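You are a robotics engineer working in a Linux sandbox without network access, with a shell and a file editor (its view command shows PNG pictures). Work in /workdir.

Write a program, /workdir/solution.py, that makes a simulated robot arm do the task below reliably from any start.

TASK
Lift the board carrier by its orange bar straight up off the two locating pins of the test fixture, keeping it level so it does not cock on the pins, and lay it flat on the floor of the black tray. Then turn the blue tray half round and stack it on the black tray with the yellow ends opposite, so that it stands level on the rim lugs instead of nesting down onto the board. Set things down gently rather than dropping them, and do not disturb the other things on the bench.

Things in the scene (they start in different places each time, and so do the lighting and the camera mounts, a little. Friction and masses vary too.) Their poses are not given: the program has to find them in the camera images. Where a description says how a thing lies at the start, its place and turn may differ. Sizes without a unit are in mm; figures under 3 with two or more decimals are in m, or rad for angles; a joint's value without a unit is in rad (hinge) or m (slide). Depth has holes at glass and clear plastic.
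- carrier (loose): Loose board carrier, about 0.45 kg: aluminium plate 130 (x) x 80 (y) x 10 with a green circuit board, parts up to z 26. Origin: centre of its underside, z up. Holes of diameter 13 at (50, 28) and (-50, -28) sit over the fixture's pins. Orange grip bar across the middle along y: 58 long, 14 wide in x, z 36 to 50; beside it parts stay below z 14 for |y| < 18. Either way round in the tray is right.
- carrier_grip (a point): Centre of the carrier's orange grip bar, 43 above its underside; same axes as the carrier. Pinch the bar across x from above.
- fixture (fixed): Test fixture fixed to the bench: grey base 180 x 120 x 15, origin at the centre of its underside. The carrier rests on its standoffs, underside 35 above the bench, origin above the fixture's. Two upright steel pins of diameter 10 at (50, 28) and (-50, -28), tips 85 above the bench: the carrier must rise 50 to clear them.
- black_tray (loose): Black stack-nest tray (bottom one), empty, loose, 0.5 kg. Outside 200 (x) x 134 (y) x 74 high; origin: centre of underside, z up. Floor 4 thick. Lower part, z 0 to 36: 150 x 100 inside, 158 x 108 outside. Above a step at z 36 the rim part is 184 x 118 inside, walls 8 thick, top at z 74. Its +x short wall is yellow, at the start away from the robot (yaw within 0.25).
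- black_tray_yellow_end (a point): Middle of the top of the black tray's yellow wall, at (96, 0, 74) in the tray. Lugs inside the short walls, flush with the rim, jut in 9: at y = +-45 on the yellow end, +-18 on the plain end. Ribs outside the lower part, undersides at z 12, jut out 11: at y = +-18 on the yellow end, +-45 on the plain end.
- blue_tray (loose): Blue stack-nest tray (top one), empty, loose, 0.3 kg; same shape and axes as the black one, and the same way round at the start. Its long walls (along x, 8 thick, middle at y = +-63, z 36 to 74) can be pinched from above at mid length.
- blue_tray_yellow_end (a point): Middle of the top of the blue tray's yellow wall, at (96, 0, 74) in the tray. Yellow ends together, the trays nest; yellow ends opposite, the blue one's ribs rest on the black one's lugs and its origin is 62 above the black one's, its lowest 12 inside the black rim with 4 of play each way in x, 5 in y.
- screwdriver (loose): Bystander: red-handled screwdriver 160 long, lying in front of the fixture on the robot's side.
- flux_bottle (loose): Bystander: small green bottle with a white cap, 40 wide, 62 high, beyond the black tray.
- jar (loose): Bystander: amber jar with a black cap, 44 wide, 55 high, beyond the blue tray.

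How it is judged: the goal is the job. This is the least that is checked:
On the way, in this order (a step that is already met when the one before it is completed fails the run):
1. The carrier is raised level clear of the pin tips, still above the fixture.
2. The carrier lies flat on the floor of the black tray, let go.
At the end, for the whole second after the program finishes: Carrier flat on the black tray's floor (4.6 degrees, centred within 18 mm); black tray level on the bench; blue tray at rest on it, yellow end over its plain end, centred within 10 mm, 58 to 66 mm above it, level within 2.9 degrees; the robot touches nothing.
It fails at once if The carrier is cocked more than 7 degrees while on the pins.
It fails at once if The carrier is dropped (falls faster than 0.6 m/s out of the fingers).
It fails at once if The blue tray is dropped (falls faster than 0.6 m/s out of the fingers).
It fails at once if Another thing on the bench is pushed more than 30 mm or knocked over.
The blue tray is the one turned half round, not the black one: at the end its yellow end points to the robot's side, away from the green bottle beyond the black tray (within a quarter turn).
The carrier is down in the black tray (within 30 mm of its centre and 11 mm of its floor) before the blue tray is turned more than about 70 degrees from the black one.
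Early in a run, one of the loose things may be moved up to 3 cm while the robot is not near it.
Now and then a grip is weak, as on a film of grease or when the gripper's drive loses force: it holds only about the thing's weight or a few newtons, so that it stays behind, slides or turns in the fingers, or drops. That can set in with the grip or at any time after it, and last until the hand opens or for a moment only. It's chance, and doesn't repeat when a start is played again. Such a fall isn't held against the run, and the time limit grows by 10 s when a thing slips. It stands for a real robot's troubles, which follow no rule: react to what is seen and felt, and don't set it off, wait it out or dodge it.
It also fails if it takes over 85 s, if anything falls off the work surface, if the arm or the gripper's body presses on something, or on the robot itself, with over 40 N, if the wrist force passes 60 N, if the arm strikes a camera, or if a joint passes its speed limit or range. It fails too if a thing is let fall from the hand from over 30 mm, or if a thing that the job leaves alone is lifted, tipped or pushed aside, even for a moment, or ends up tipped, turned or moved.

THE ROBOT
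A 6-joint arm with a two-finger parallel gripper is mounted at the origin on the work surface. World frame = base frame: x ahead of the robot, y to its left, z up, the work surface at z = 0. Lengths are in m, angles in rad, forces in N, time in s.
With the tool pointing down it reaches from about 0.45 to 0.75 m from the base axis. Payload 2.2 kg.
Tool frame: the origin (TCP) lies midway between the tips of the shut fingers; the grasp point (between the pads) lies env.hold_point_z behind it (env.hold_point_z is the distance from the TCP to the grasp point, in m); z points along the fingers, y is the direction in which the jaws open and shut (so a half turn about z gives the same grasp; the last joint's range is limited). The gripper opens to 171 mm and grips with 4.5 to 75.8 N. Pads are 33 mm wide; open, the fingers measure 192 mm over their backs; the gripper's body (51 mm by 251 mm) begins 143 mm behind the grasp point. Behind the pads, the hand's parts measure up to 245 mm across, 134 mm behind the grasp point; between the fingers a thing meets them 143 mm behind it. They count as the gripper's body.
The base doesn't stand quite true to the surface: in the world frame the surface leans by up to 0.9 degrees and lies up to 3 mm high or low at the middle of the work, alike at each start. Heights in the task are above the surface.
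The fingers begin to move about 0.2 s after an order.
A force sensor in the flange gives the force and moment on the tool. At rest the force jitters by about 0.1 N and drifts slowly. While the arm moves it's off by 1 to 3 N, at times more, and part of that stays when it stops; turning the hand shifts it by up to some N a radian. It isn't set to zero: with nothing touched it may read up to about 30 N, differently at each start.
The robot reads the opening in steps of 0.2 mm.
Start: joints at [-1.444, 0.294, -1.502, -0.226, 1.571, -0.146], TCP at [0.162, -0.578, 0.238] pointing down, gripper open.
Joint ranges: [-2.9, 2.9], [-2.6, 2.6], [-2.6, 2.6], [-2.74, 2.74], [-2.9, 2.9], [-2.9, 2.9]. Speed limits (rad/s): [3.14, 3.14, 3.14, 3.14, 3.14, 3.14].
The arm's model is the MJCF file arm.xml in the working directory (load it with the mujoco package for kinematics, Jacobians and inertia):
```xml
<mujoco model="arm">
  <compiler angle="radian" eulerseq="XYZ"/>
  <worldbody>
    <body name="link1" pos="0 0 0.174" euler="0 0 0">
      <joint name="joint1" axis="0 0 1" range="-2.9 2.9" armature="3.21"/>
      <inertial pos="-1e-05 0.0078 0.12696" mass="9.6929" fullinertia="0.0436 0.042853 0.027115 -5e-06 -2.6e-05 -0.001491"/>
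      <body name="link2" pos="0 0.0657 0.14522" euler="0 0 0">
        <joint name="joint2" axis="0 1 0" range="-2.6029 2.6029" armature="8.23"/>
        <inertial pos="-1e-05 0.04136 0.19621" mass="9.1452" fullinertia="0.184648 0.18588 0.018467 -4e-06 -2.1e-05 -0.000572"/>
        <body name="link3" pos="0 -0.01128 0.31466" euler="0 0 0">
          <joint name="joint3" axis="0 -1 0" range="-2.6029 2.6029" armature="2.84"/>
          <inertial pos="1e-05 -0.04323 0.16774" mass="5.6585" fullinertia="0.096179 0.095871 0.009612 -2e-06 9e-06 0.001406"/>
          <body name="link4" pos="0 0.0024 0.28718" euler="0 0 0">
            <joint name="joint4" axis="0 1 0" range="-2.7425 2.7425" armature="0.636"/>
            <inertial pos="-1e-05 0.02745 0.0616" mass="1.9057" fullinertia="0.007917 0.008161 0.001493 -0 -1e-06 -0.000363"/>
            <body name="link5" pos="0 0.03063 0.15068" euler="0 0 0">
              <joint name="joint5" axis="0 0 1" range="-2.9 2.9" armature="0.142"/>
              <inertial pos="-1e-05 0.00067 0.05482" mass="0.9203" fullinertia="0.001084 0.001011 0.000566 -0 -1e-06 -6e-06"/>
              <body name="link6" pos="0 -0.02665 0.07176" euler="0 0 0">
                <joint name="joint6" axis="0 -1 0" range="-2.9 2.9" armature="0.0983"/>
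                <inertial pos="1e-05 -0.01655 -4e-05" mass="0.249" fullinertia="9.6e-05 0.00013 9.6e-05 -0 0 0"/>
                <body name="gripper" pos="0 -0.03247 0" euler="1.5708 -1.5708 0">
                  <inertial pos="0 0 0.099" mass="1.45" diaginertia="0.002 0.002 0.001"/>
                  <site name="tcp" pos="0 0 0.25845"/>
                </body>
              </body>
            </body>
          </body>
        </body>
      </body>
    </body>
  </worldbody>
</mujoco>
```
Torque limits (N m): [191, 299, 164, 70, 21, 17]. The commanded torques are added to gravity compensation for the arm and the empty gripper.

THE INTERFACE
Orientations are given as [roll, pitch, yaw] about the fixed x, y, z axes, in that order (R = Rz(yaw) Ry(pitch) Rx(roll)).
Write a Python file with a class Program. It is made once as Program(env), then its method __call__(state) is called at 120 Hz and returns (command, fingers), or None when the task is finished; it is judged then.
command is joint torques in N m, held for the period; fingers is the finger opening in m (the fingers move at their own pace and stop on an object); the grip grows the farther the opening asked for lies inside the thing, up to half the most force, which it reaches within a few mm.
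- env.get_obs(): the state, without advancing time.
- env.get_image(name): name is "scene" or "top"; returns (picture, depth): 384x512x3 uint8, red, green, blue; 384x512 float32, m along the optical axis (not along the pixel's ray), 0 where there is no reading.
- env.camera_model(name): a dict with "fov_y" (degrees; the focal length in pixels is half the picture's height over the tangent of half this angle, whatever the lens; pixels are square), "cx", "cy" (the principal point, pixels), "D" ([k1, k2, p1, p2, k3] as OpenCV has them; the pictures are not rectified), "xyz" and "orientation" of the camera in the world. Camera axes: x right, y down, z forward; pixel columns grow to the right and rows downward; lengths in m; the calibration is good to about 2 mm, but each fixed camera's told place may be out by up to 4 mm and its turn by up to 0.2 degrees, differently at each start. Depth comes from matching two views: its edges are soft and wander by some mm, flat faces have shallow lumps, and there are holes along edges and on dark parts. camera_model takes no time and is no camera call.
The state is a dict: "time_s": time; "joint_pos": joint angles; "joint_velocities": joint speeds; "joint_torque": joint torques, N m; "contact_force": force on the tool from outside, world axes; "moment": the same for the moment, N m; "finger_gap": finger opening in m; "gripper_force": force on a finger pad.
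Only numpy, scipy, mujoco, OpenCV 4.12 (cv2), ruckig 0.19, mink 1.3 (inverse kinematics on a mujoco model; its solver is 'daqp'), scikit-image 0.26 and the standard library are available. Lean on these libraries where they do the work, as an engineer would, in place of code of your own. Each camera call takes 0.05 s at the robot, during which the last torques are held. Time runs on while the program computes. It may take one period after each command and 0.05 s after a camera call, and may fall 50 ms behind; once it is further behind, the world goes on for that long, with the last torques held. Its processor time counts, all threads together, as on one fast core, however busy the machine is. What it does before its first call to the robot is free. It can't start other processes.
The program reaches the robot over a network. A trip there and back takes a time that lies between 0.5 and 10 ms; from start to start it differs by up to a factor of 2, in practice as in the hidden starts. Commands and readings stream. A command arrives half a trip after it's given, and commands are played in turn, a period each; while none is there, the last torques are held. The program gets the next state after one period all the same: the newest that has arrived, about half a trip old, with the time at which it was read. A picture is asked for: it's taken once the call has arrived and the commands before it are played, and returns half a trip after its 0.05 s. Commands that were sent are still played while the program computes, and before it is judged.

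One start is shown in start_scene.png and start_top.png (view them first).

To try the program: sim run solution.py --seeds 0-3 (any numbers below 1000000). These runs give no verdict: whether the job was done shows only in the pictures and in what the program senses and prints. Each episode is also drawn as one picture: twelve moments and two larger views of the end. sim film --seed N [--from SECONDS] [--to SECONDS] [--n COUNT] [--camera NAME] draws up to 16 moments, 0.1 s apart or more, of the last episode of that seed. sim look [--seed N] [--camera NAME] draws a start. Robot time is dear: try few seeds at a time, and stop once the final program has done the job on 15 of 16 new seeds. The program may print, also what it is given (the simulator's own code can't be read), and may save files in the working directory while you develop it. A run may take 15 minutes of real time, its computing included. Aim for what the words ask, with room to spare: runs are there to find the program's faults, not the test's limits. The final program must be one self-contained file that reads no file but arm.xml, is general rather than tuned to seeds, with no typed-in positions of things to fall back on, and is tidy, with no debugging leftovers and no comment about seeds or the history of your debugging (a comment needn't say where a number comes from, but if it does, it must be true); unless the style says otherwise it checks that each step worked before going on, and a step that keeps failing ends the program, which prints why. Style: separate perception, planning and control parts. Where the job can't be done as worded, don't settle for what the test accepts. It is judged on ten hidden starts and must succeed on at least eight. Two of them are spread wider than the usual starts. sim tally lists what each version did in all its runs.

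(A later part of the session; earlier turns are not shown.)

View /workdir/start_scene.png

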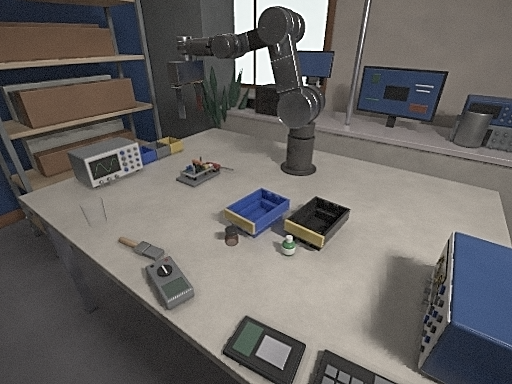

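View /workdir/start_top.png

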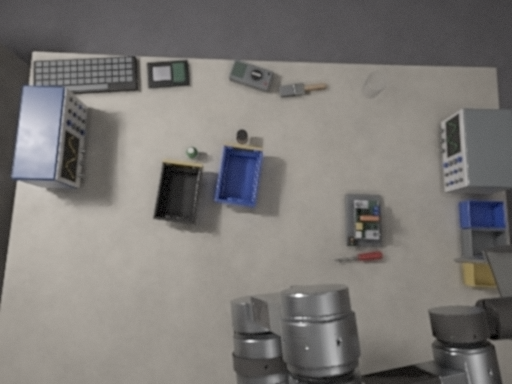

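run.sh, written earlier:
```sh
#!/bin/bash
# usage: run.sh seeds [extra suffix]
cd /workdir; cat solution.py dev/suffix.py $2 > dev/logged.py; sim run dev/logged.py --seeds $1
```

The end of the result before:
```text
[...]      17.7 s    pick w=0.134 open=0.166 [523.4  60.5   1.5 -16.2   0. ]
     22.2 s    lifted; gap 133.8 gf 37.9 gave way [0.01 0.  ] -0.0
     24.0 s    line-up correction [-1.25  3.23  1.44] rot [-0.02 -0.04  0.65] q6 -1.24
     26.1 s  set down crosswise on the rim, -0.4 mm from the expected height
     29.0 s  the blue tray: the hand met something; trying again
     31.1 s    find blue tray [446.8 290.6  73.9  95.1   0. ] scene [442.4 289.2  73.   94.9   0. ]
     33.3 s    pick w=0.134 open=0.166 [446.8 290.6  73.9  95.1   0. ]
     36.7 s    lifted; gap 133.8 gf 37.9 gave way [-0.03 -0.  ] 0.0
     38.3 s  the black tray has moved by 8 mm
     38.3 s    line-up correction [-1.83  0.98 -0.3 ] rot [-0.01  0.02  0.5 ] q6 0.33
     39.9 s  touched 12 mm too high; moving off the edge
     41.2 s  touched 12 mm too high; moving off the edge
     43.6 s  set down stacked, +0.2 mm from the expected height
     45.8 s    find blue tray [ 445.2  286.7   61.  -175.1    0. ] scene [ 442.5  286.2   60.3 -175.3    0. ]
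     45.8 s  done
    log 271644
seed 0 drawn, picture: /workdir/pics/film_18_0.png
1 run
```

```bash
cd /workdir; cat > dev/lp.py <<'EOF'
import pickle,sys,numpy as np
from plot import plot
d=pickle.load(open(f'data/r{sys.argv[1]}.pkl','rb'));L=d['L']
if len(sys.argv)>2: L=L[(L[:,0]>float(sys.argv[2]))&(L[:,0]<float(sys.argv[3]))]
t=L[:,0]
plot([('z ref, z',t,L[:,[4,7]]*1e3),('tcp err mm',t,np.clip((L[:,2:5]-L[:,5:8])*1e3,-4,4)),('F',t,L[:,8:11]-L[0,8:11]),('M',t,L[:,11:14]-L[0,11:14]),('gap,gf',t,np.c_[L[:,14]*1e3,L[:,15]]),('tau',t,L[:,28:34]),('tilt deg',t,np.degrees(L[:,34])),('cpu ms',t,np.minimum(L[:,1]*1e3,10))],'pics/a.png',W=1700,H=170)
EOF
python dev/lp.py 271644
```

View /workdir/pics/a.png

View /workdir/pics/film_18_0.png

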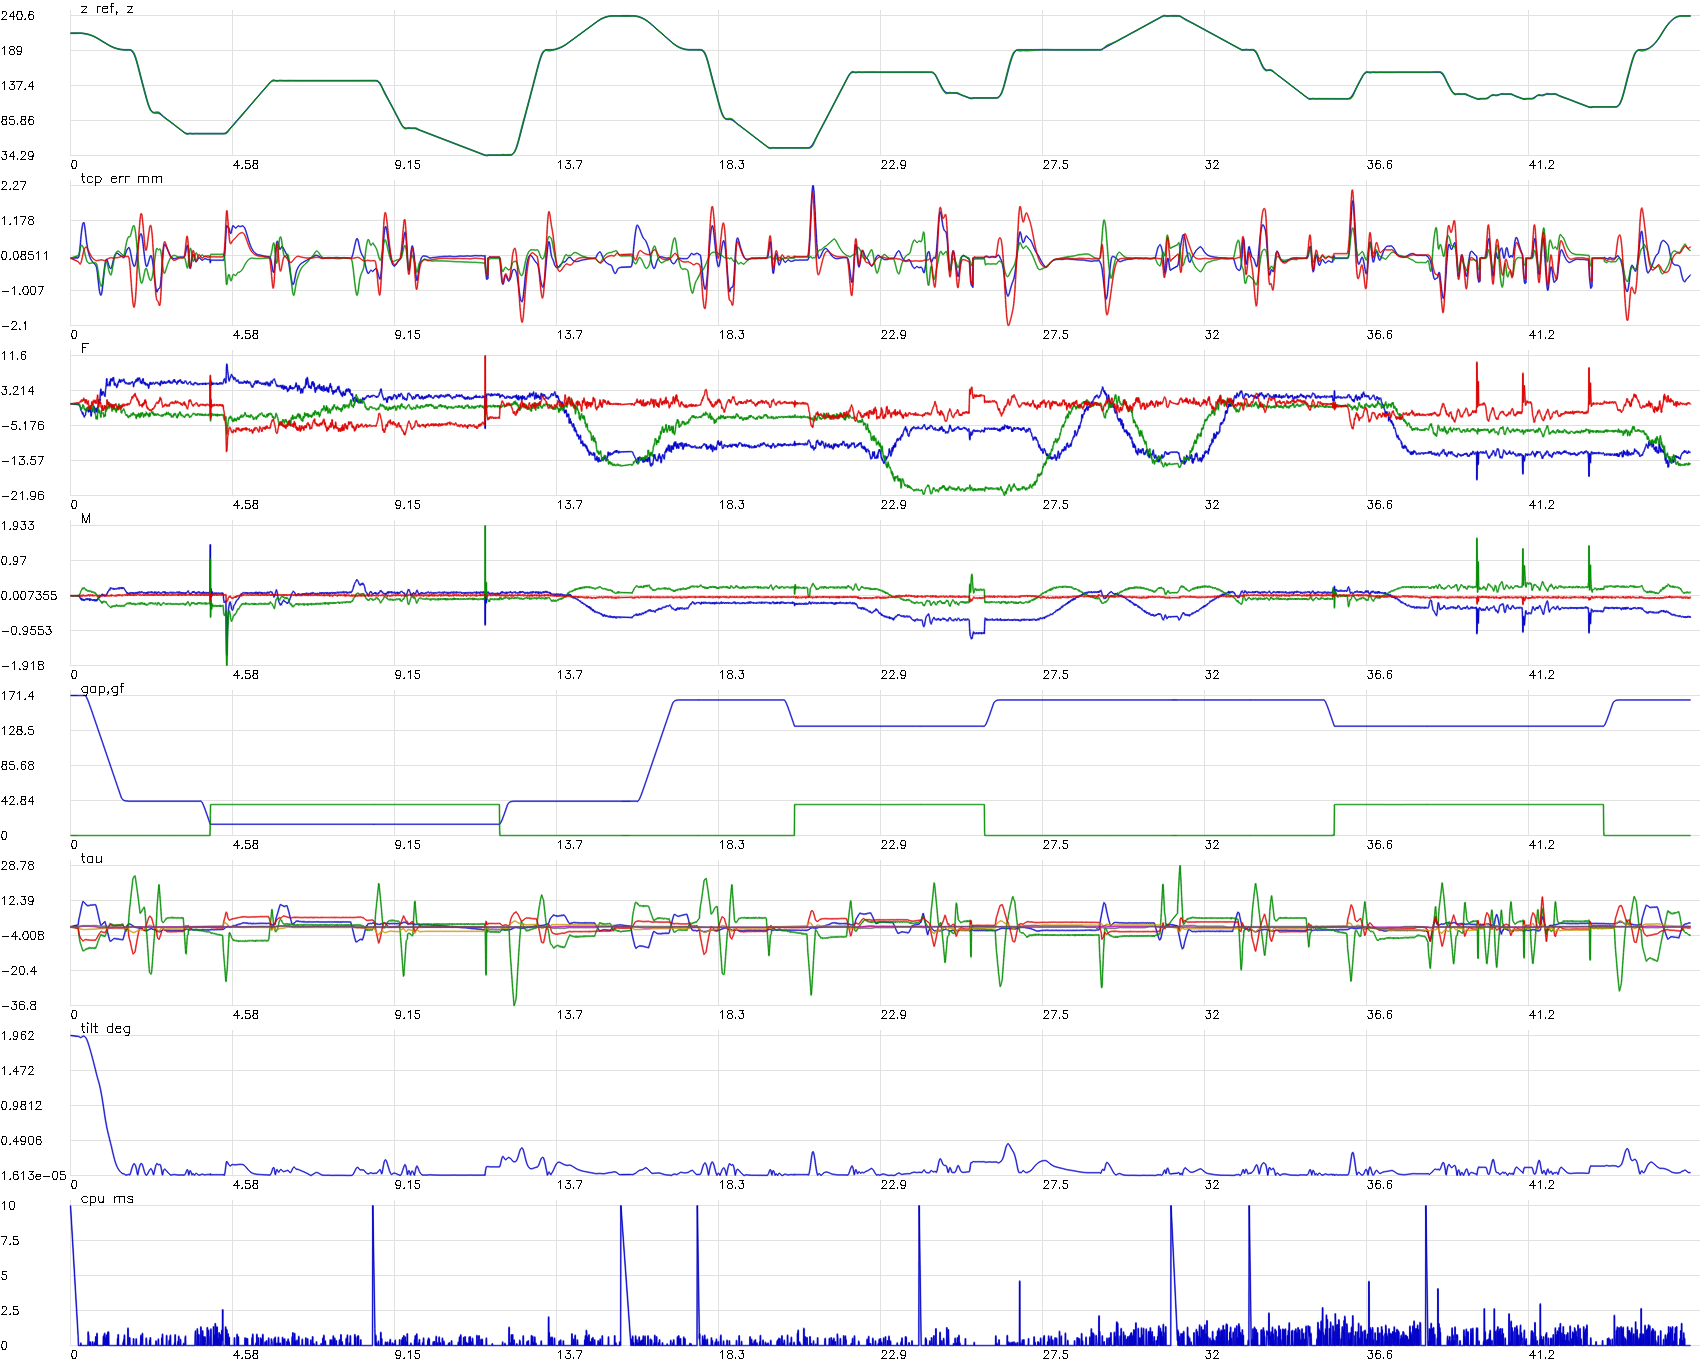

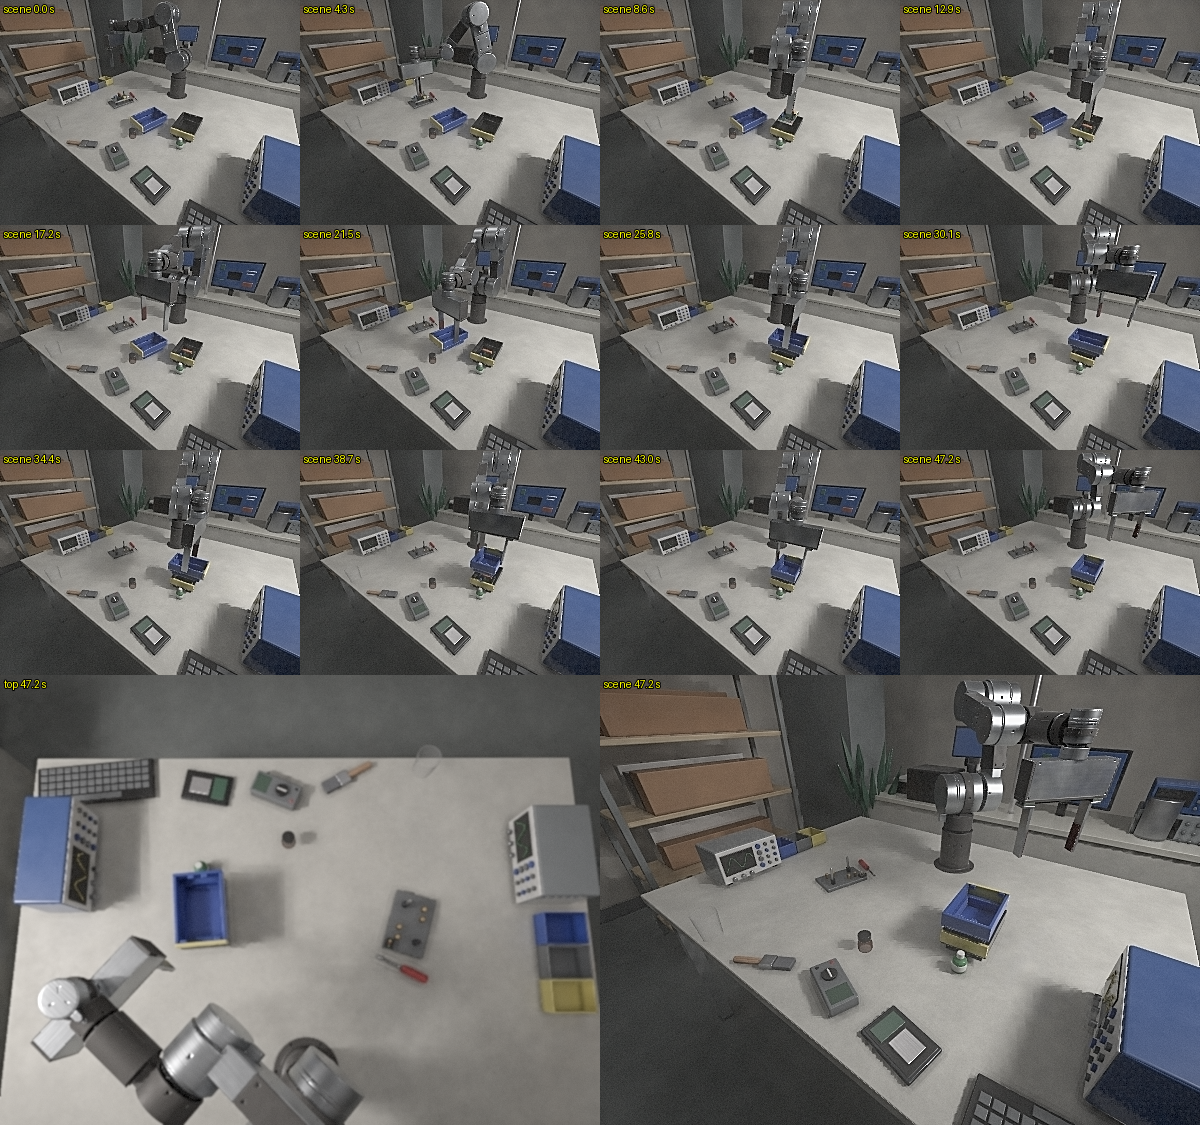

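```bash
cd /workdir; python dev/lp.py 271644 3.3 6.2; cp pics/a.png pics/b.png; python dev/lp.py 271644 38.5 43.6; cat > dev/t4.py <<'EOF'
from t1 import *
import solution as S
d=pickle.load(open(f'data/r{sys.argv[1]}.pkl','rb'));L=d['L']
class E:
    def camera_model(s,n):return d['models'][n]
    def get_image(s,n):return [f for f in d['frames'] if f[0]==n][0][3]
P=Perception(E());P.survey();b=P.find('black tray').scene_pose;print(v(b));fo=S.fit_outline;row=[]
for n,t,h,im in d['frames'][4:]:
    if n!='scene':continue
    P.scene=View(P.cameras[1],*im);p=P.follow('black tray',b,.022)
    S.fit_outline=lambda a,b,c:c;pd=P.follow('black tray',b,.022);S.fit_outline=fo
    print(t,v(p)-v(b) if p is not None else None,v(pd)-v(b) if pd is not None else None);row.append(draw(P.scene,TRAY,b if p is None else p))
cv2.imwrite('pics/c.png',np.hstack(row))
K=Kinematics(mujoco.MjModel.from_xml_path('arm.xml'),np.eye(4));k=(L[:,15]==0);Q=L[k][::5]
A=np.vstack([np.c_[np.eye(3),K.hand(q[22:28])[:3,:3]] for q in Q]);y=Q[:,8:11].ravel();x=np.linalg.lstsq(A,y,rcond=1e-2)[0];print(x,np.std(A@x-y),abs(A@x-y).max())
EOF
python dev/t4.py 271644
```

View /workdir/pics/b.png

View /workdir/pics/a.png

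View /workdir/pics/c.png

```text
[440.2 288.7  -0.9   4.8   0. ]
8.5417 [-0.1 -0.3 -0.6  0.3  0. ] [-0.5  0.1 -0.3  0.   0. ]
15.55 [0.  0.1 0.  0.1 0. ] [-0.2 -0.2  0.4  0.3  0. ]
17.7083 [ 0.2 -0.8  0.   0.2 -0. ] [-0.1 -0.2  0.2  0.3  0. ]
23.975 [-1.9  0.6  1.5 -0.2  0. ] [-0.6  0.4  0.  -0.2  0. ]
31.0917 [-2.   4.1  0.5 -2.9  0. ] [-0.9  2.1 -0.  -1.1 -0. ]
33.3 [ 4.3  3.7 -6.9 -3.4  0. ] [-1.1  1.3  0.3 -0.9  0. ]
38.2917 [ 1.  -7.8  1.2 -0.3  0. ] [-0.5 -0.   0.1 -0.5  0. ]
45.775 [ 0.1 -7.1  1.8 -0.7  0. ] [-0.7 -0.9  0.4 -0.5  0. ]
[ 4.   1.3 -9.7 -9.4 -4.8  9.7] 0.7430133577373098 3.5771217183553197
```

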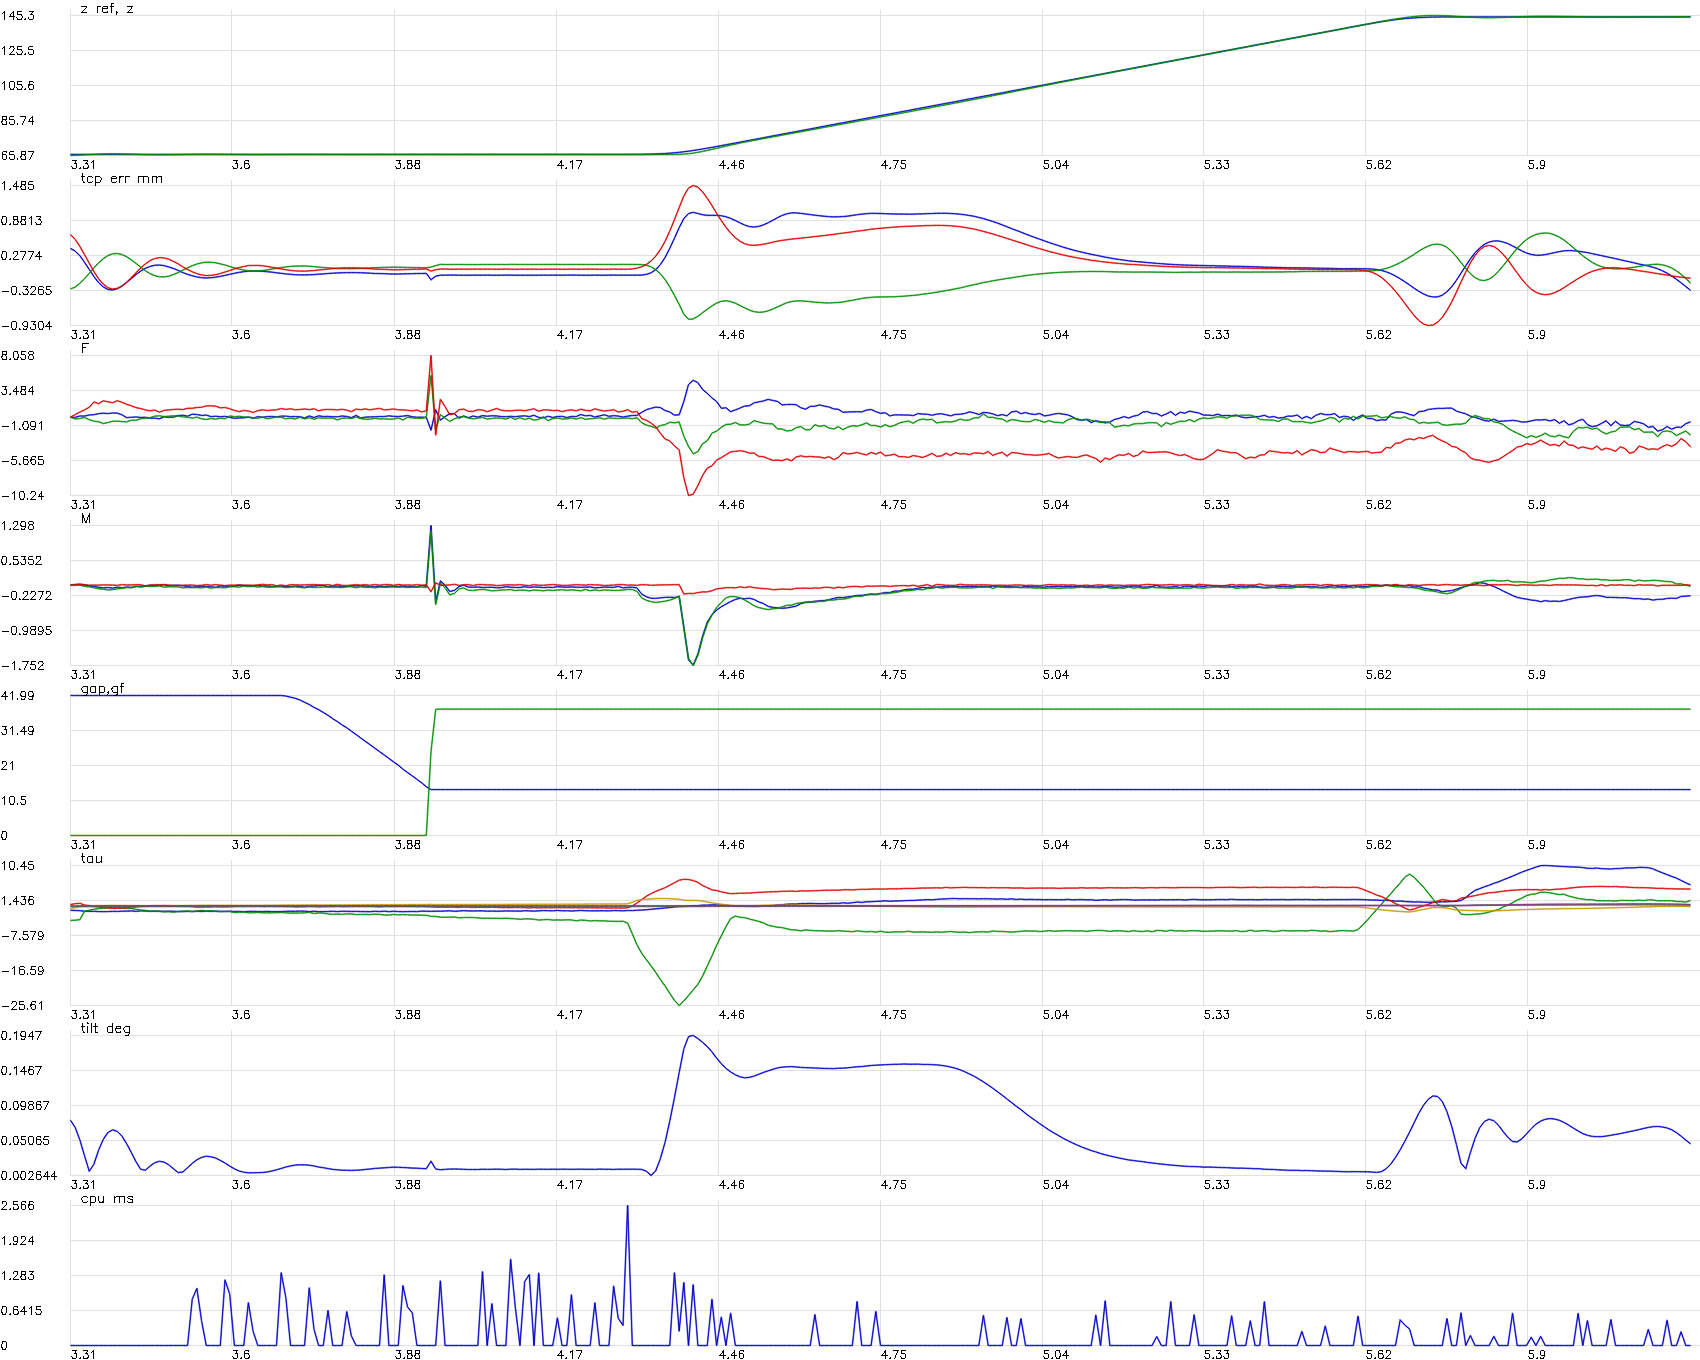

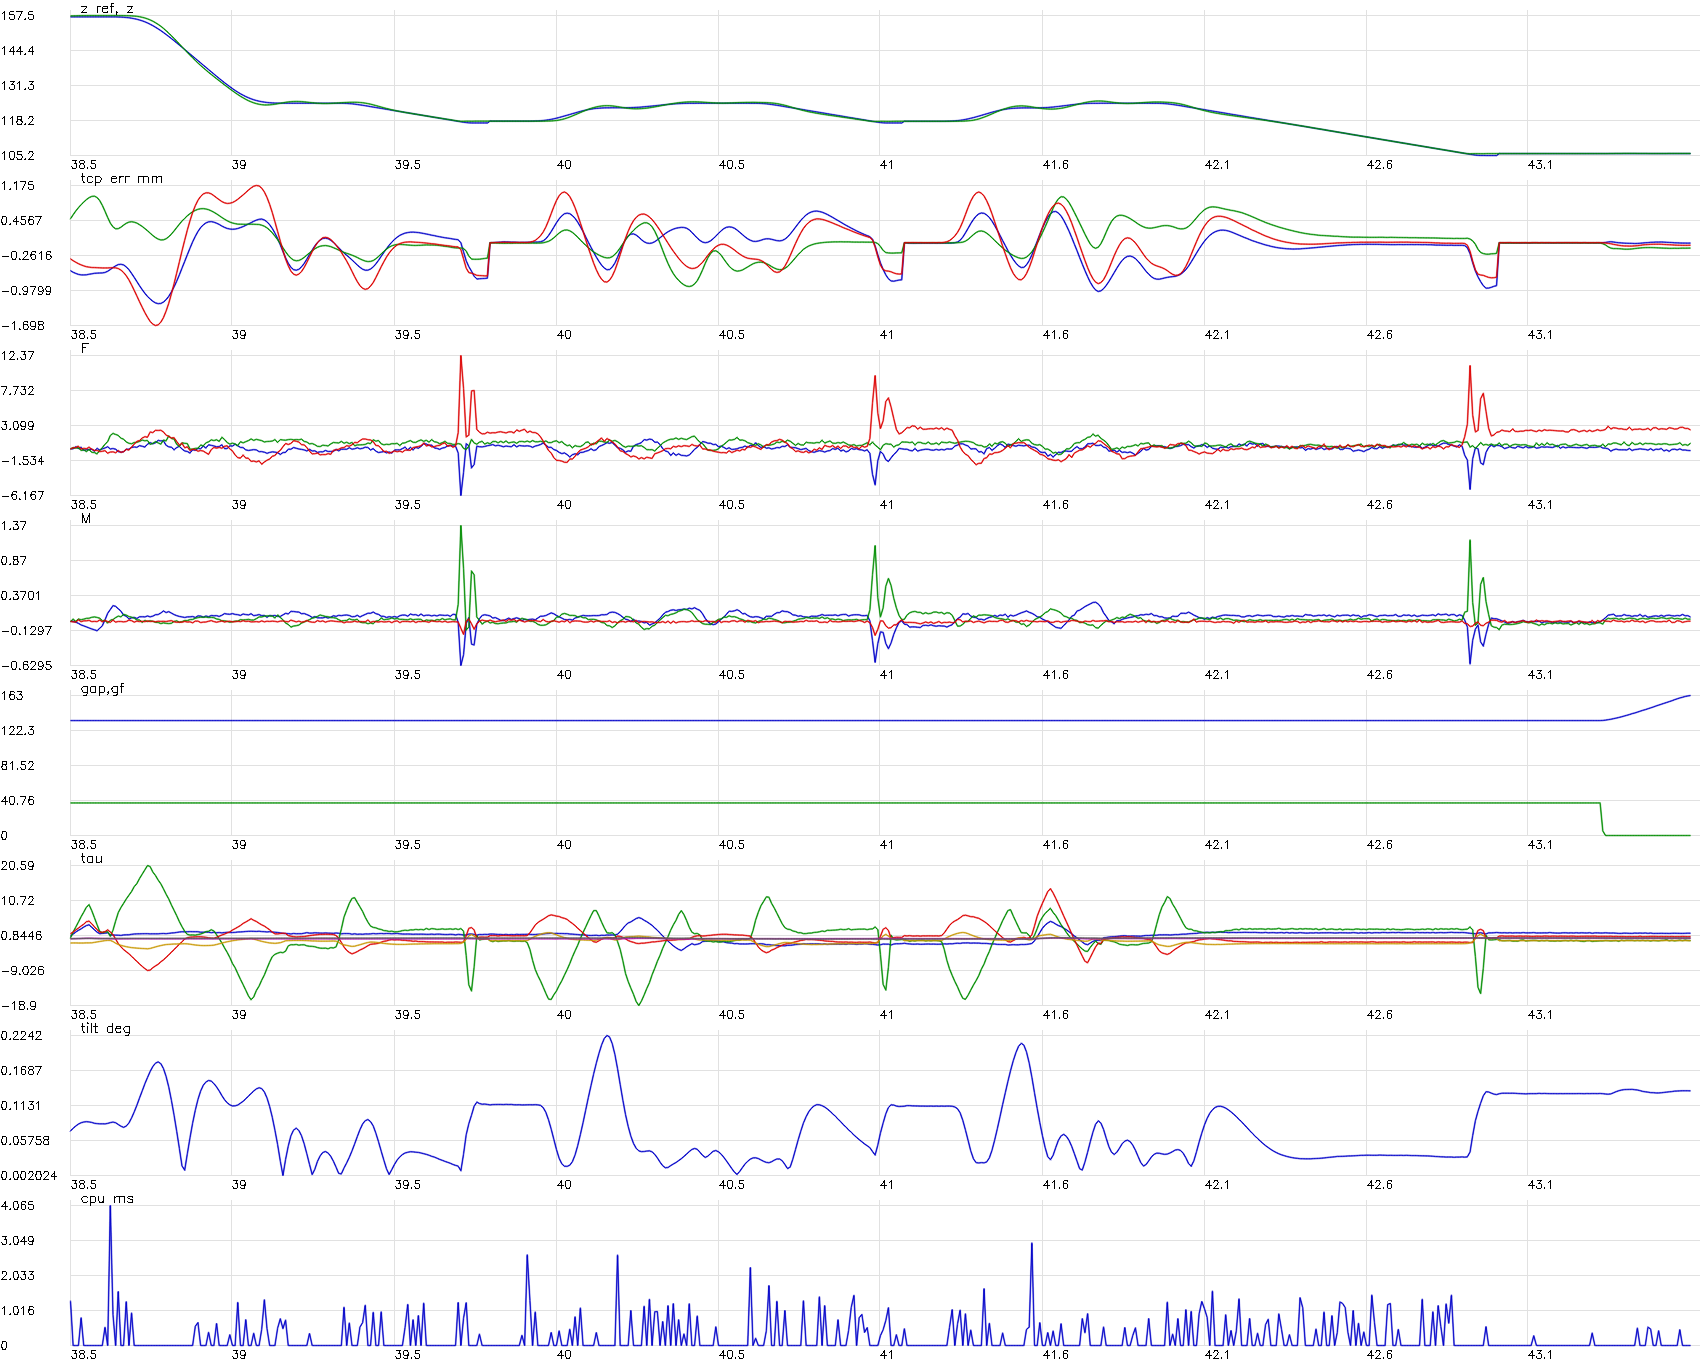

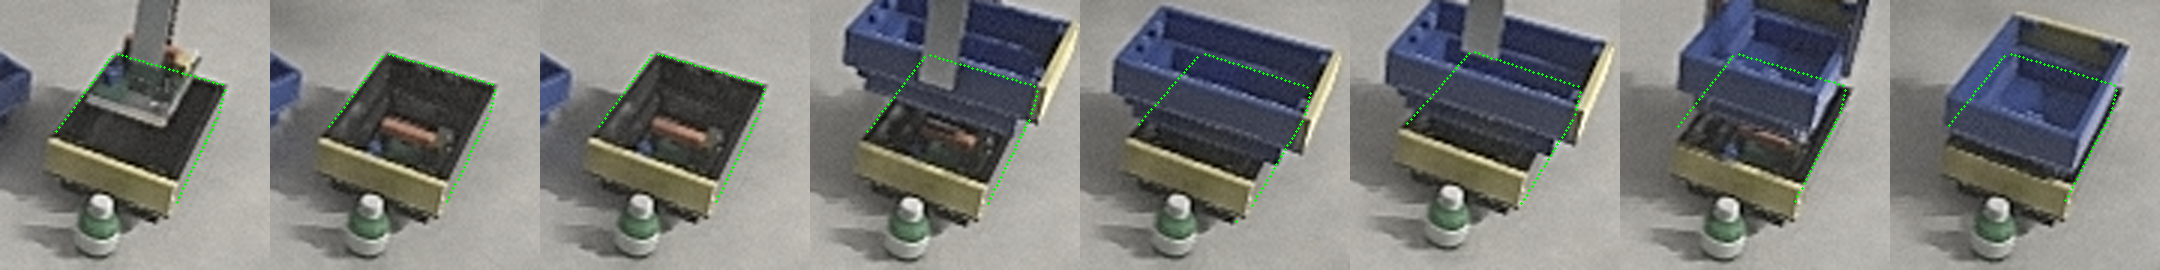

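```bash
cd /workdir; PYTHONPATH=dev python - <<'EOF'
from ed import Ed
e=Ed()
# outline: leave out hidden samples
e.rep("        self.camera, self.picture = camera, picture\n","        self.camera, self.picture, self.depth = camera, picture, depth\n")
e.rep("""    strength = np.clip((rise.max(1) - 4) / 16, 0, 1)
""","""    depths = map_coordinates(view.depth, (lines[:, ::4, 1], lines[:, ::4, 0]), order=0)
    in_front = (depths > 0) & (depths < to_local(camera.pose, from_local(pose, points))[:, 2:] - 30 * MM)
    strength = np.clip((rise.max(1) - 4) / 16, 0, 1) * (in_front.mean(1) < 0.4)
""")
e.rep("np.diag([0.05, 0.05, 0.3])","np.diag([0.5, 0.5, 2.0])")
e.rep("    return fit_outline(shape, view, pose), np.mean","    return pose, np.mean")
e.rep('''    """A thing's pose as both cameras see it, and as the scene camera alone does."""
    pose: np.ndarray
    scene_pose: np.ndarray

    def moved_to(self, scene_pose):
        return Sighting(pose_at(self.pose[:3, 3] - self.scene_pose[:3, 3]) @ scene_pose, scene_pose)
''','''    """A thing's pose by both cameras, by the scene camera alone, and by that camera's depth alone.

    The last is the one that stays the same when the thing is partly hidden.
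    """
    pose: np.ndarray
    scene_pose: np.ndarray
    depth_pose: np.ndarray

    def moved_to(self, depth_pose):
        motion = depth_pose @ np.linalg.inv(self.depth_pose)
        return Sighting(motion @ self.pose, motion @ self.scene_pose, depth_pose)
''')
e.between("        if self.SHAPES[name] is TRAY:","    def _fit(",'''        shape = self.SHAPES[name]
        pose = fit_outline(shape, self.top, self._yellow_end_ahead(pose) if shape is TRAY else pose)
        depth_pose = self.follow(name, pose)
        if depth_pose is None or shift_between(pose, depth_pose) > 22 * MM or turn_between(pose, depth_pose) > 0.12:
            return Sighting(pose, pose, pose)
        scene_pose = fit_outline(shape, self.scene, depth_pose)
        return Sighting(mean_pose([pose, scene_pose]), scene_pose, depth_pose)

    def follow(self, name, pose, spread=0.0):
        """A thing's pose by the depth in the last scene picture, searched for near the given one; or None."""
        shifts = [(0, 0)] + [(spread * np.cos(a), spread * np.sin(a)) for a in np.arange(6) * np.pi / 3 if spread]
        pose, seen = self._fit(name, self.scene, [pose_at((x, y, 0)) @ pose for x, y in shifts])
        return pose if seen >= self.FOLLOWED else None

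    def measure(self, name, pose):
        """As follow, but refined by the thing's outline, which has to be in plain view."""
        pose = self.follow(name, pose, spread=10 * MM)
        return None if pose is None else fit_outline(self.SHAPES[name], self.scene, pose)

''')
e.rep("before = self.black.scene_pose","before = self.black.depth_pose")
e.rep("self.eyes.follow('blue tray', expected, spread=10 * MM)","self.eyes.measure('blue tray', expected)")
e.s=e.s.replace("'blue tray', blue.scene_pose","'blue tray', blue.depth_pose").replace("shift_between(now, blue.scene_pose)","shift_between(now, blue.depth_pose)")
e.rep("Sighting(self._black_pose() @ place.pose, self.black.scene_pose @ place.pose)","Sighting(self._black_pose() @ place.pose, self.black.scene_pose @ place.pose,\n                            self.black.depth_pose @ place.pose)")
# control
e.rep("BUMP_FORCE = 22.0","BUMP_FORCE = 20.0")
e.rep("deque(maxlen=12)","deque(maxlen=30)")
e.rep("""        self.motion.max_acceleration, self.motion.max_jerk = self.ACCELERATION, 7 * self.ACCELERATION
""","""        acceleration = self.ACCELERATION * min(1.0, speed / 0.25)
        self.motion.max_acceleration, self.motion.max_jerk = acceleration, 6 * acceleration
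""")
e.rep("""            force = self.wrench(3)[:3] - tare
            if touch is not None and -force @ way > touch:""","""            force = self.wrench(3)[:3]
            if touch is not None and (tare - force) @ way > touch:""")
e.rep("""                yield from self.wait(0.04)
                self.stay()
                return True
            if np.linalg.norm(force) > self.BUMP_FORCE:""","""                self.stay()
                return True
            # The sensor's offset turns with the hand, so a bump is told by a quick change.
            if np.linalg.norm(force - self.wrenches[0][:3]) > self.BUMP_FORCE:""")
e.between("    def grip(self, width):","        if abs(self.state['finger_gap'] - width)",'''    def _give_way(self, load):
        """Move the hand for one period in the direction of a force and of a moment about the vertical."""
        force, twist = load[:3] - load[:3].clip(-0.3, 0.3), load[5] - load[5].clip(-0.03, 0.03)
        hand = pose_at(2 * MM * DT * force) @ self.target() @ turned(-0.1 * DT * twist)
        self._rest_at(self.kinematics.step(self.joints, hand))

    def press(self, force, tare, seconds):
        """Press straight down with a force. Gives the load that is felt in the end."""
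        for _ in range(round(seconds / DT)):
            self._give_way(self.wrench(3) - tare - (0, 0, force, 0, 0, 0))
            yield
            self._check_hold()
        return self.wrench() - tare

    def grip(self, width):
        """Close on a thing while giving way sideways and in yaw, so as not to strain it against its seat."""
        tare = self.wrench()
        self.opening = max(width - 12 * MM, 0.0)
        squeezed = 0
        for _ in range(round(1.6 / DT)):
            self._give_way((self.wrench(3) - tare) * (1, 1, 0, 0, 0, 1))
            yield
            squeezed += self.state['gripper_force'] > 20
            if squeezed > 0.4 / DT:
                break
''')
e.rep("""            yield from arm.wait(0.12)
            early""","""            yield from arm.press(self.LANDING_FORCE, tare, 0.25)
            early""")
e.rep("""            hand = pose_at(self._off_the_edge(arm.wrench() - tare)) @ hand
""","""            load = yield from arm.press(self.LANDING_FORCE + 2, tare, 0.5)
            hand = pose_at(self._off_the_edge(load)) @ hand
""")
e.rep("""        contact = np.array([-load[4], load[3], 0])
""","""        moment = load[3:] + np.cross((0, 0, SENSOR_HEIGHT), load[:3])
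        contact = np.array([-moment[1], moment[0], 0])
""")
e.rep("FINGER_THICKNESS = 10.5 * MM\n","FINGER_THICKNESS = 10.5 * MM\nSENSOR_HEIGHT = 0.3         # of the force sensor above the underside of a held thing\n")
e.rep("LANDING_FORCE = 6.0","LANDING_FORCE = 5.0")
e.save()
EOF
cat > dev/probe_suffix.py <<'EOF'
class Probing(Logged):
    def _line_up(s,place):
        s.lu=super()._line_up(place); s.glance_idx=len(s.env.frames)-1; s.glance_hand=s.arm.hand(); return s.lu
    def _set_down(s,hand,place):
        if place is not STACKED[0]:
            yield from super()._set_down(hand,place); return
        arm=s.arm; op=arm.open
        def hook(o):
            arm.open=op
            h=raised(levelled(arm.target()@POINT_DOWN)@POINT_DOWN,.005); yield from arm.move(h,.03); B=s._black_pose(); c=h.copy(); out=[]
            for ax in (0,1):
                ends=[]
                for sg in (1,-1):
                    yield from arm.settle()
                    hit=yield from arm.move(pose_at(B[:3,ax]*sg*.012)@c,.007,touch=1.6)
                    ends.append((arm.hand()[:3,3]-c[:3,3])@B[:3,ax]); yield from arm.move(c,.04)
                c=pose_at(B[:3,ax]*np.mean(ends))@c; yield from arm.move(c,.04); out.append((ends[0]-ends[1])*1e3)
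            s._say(f'  PROBE play {np.array(out)} line-up error {(to_local(B,s.lu[:3,3])-to_local(B,c[:3,3]))[:2]*1e3}')
            s.msgs.append((-1,dict(c=c,idx=s.glance_idx,hand=s.glance_hand,tcp=s.grasp.tcp)))
            yield from arm.settle(); yield from arm.move(raised(c,-.012),.02,touch=5)
            yield from op(o)
        arm.open=hook
        yield from super()._set_down(hand,place)
VERB=False
Program=Probing
EOF
dev/run.sh 1-4 dev/probe_suffix.py
```

```text
seed 1: ran (44.55 s, 0.07 s of it while the program computed)
  peaks (forces smoothed over 0.04 s; joint_speed as a share of its limit): {'wrist_N': 6.65, 'joint_speed': 0.75}
  printed:
      3.2 s    pick w=0.014 open=0.042 [419.7 362.4  35.   15.6   0. ]
      8.0 s    lifted; gap 13.8 gf 37.9 gave way [-0.09 -0.01] -0.0
     14.9 s  set down in the black tray, +1.6 mm from the expected height
     20.9 s    pick w=0.134 open=0.166 [611.8  25.6   0.8  -7.7   0. ]
     25.9 s    lifted; gap 133.8 gf 37.9 gave way [ 0.01 -0.1 ] -0.0
     29.5 s    line-up correction [-0.08 -3.78  7.77] rot [ 0.06 -0.01 -0.23] q6 2.36
     39.5 s    PROBE play [8.19 9.81] line-up error [ 0.52 -0.65]
     40.6 s  set down stacked, +0.3 mm from the expected height
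     43.1 s  done
    log 256823
seed 2: ran (43.28 s, 0.09 s of it while the program computed)
  peaks (forces smoothed over 0.04 s; joint_speed as a share of its limit): {'wrist_N': 5.72, 'joint_speed': 0.68}
  printed:
      2.5 s    pick w=0.014 open=0.042 [592.9  71.5  35.  -13.9   0. ]
      7.3 s    lifted; gap 13.8 gf 37.9 gave way [0.02 0.  ] -0.0
     13.2 s  set down in the black tray, +0.0 mm from the expected height
     18.9 s    pick w=0.134 open=0.166 [ 470.7 -343.4    0.9  -28.9    0. ]
     23.9 s    lifted; gap 134.0 gf 37.9 gave way [-0.01  0.03] -0.0
     28.6 s    line-up correction [-2.21  0.26 -0.58] rot [-0.03  0.03 -0.39] q6 -2.43
     38.1 s    PROBE play [ 8.31 10.14] line-up error [ 0.07 -0.21]
     39.1 s  set down stacked, +1.1 mm from the expected height
     41.9 s  done
    log 266526
seed 3: ran (34.31 s)
  peaks (forces smoothed over 0.04 s; joint_speed as a share of its limit): {'wrist_N': 7.14, 'joint_speed': 0.63}
  printed:
      3.2 s    pick w=0.014 open=0.042 [386.2 332.6  35.    2.7   0. ]
      8.0 s    lifted; gap 13.8 gf 37.9 gave way [-0.14  0.03] 0.0
     15.3 s  set down in the black tray, -1.2 mm from the expected height
     20.1 s    pick w=0.014 open=0.042 [ 518.  -295.3    8.3  -18.5    8.7]
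     24.9 s    lifted; gap 13.8 gf 37.7 gave way [-0.02  0.07] -0.0
     29.7 s  set down in the black tray, +8.8 mm from the expected height
     32.3 s  the carrier: the cameras do not find the black tray; trying again
     32.6 s  the carrier: the cameras do not find the black tray; trying again
     32.9 s  giving up: the carrier: the cameras do not find the black tray
    log 279801
seed 4: ran (43.64 s, 0.12 s of it while the program computed)
  peaks (forces smoothed over 0.04 s; joint_speed as a share of its limit): {'wrist_N': 11.7, 'joint_speed': 0.67}
  printed:
      2.4 s    pick w=0.014 open=0.042 [661.1   8.9  35.  -14.6   0. ]
      7.2 s    lifted; gap 13.8 gf 37.9 gave way [0.26 0.  ] 0.0
     13.3 s  set down in the black tray, +0.1 mm from the expected height
     19.1 s    pick w=0.134 open=0.166 [ 501.3 -312.3    1.7  -10.6    0. ]
     24.1 s    lifted; gap 133.8 gf 37.9 gave way [0.09 0.2 ] 0.0
     28.8 s    line-up correction [1.21 2.6  1.33] rot [-0.01 -0.03 -0.37] q6 -2.51
     38.0 s    PROBE play [7.79 9.95] line-up error [ 0.28 -0.15]
     39.2 s  set down stacked, +0.7 mm from the expected height
     42.0 s  the blue tray: the cameras do not find the blue tray; trying again
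     42.2 s  done
    log 257509
seed 1 drawn, picture: /workdir/pics/film_22_1.png
seed 2 drawn, picture: /workdir/pics/film_22_2.png
seed 3 drawn, picture: /workdir/pics/film_22_3.png
seed 4 drawn, picture: /workdir/pics/film_22_4.png
4 run
```

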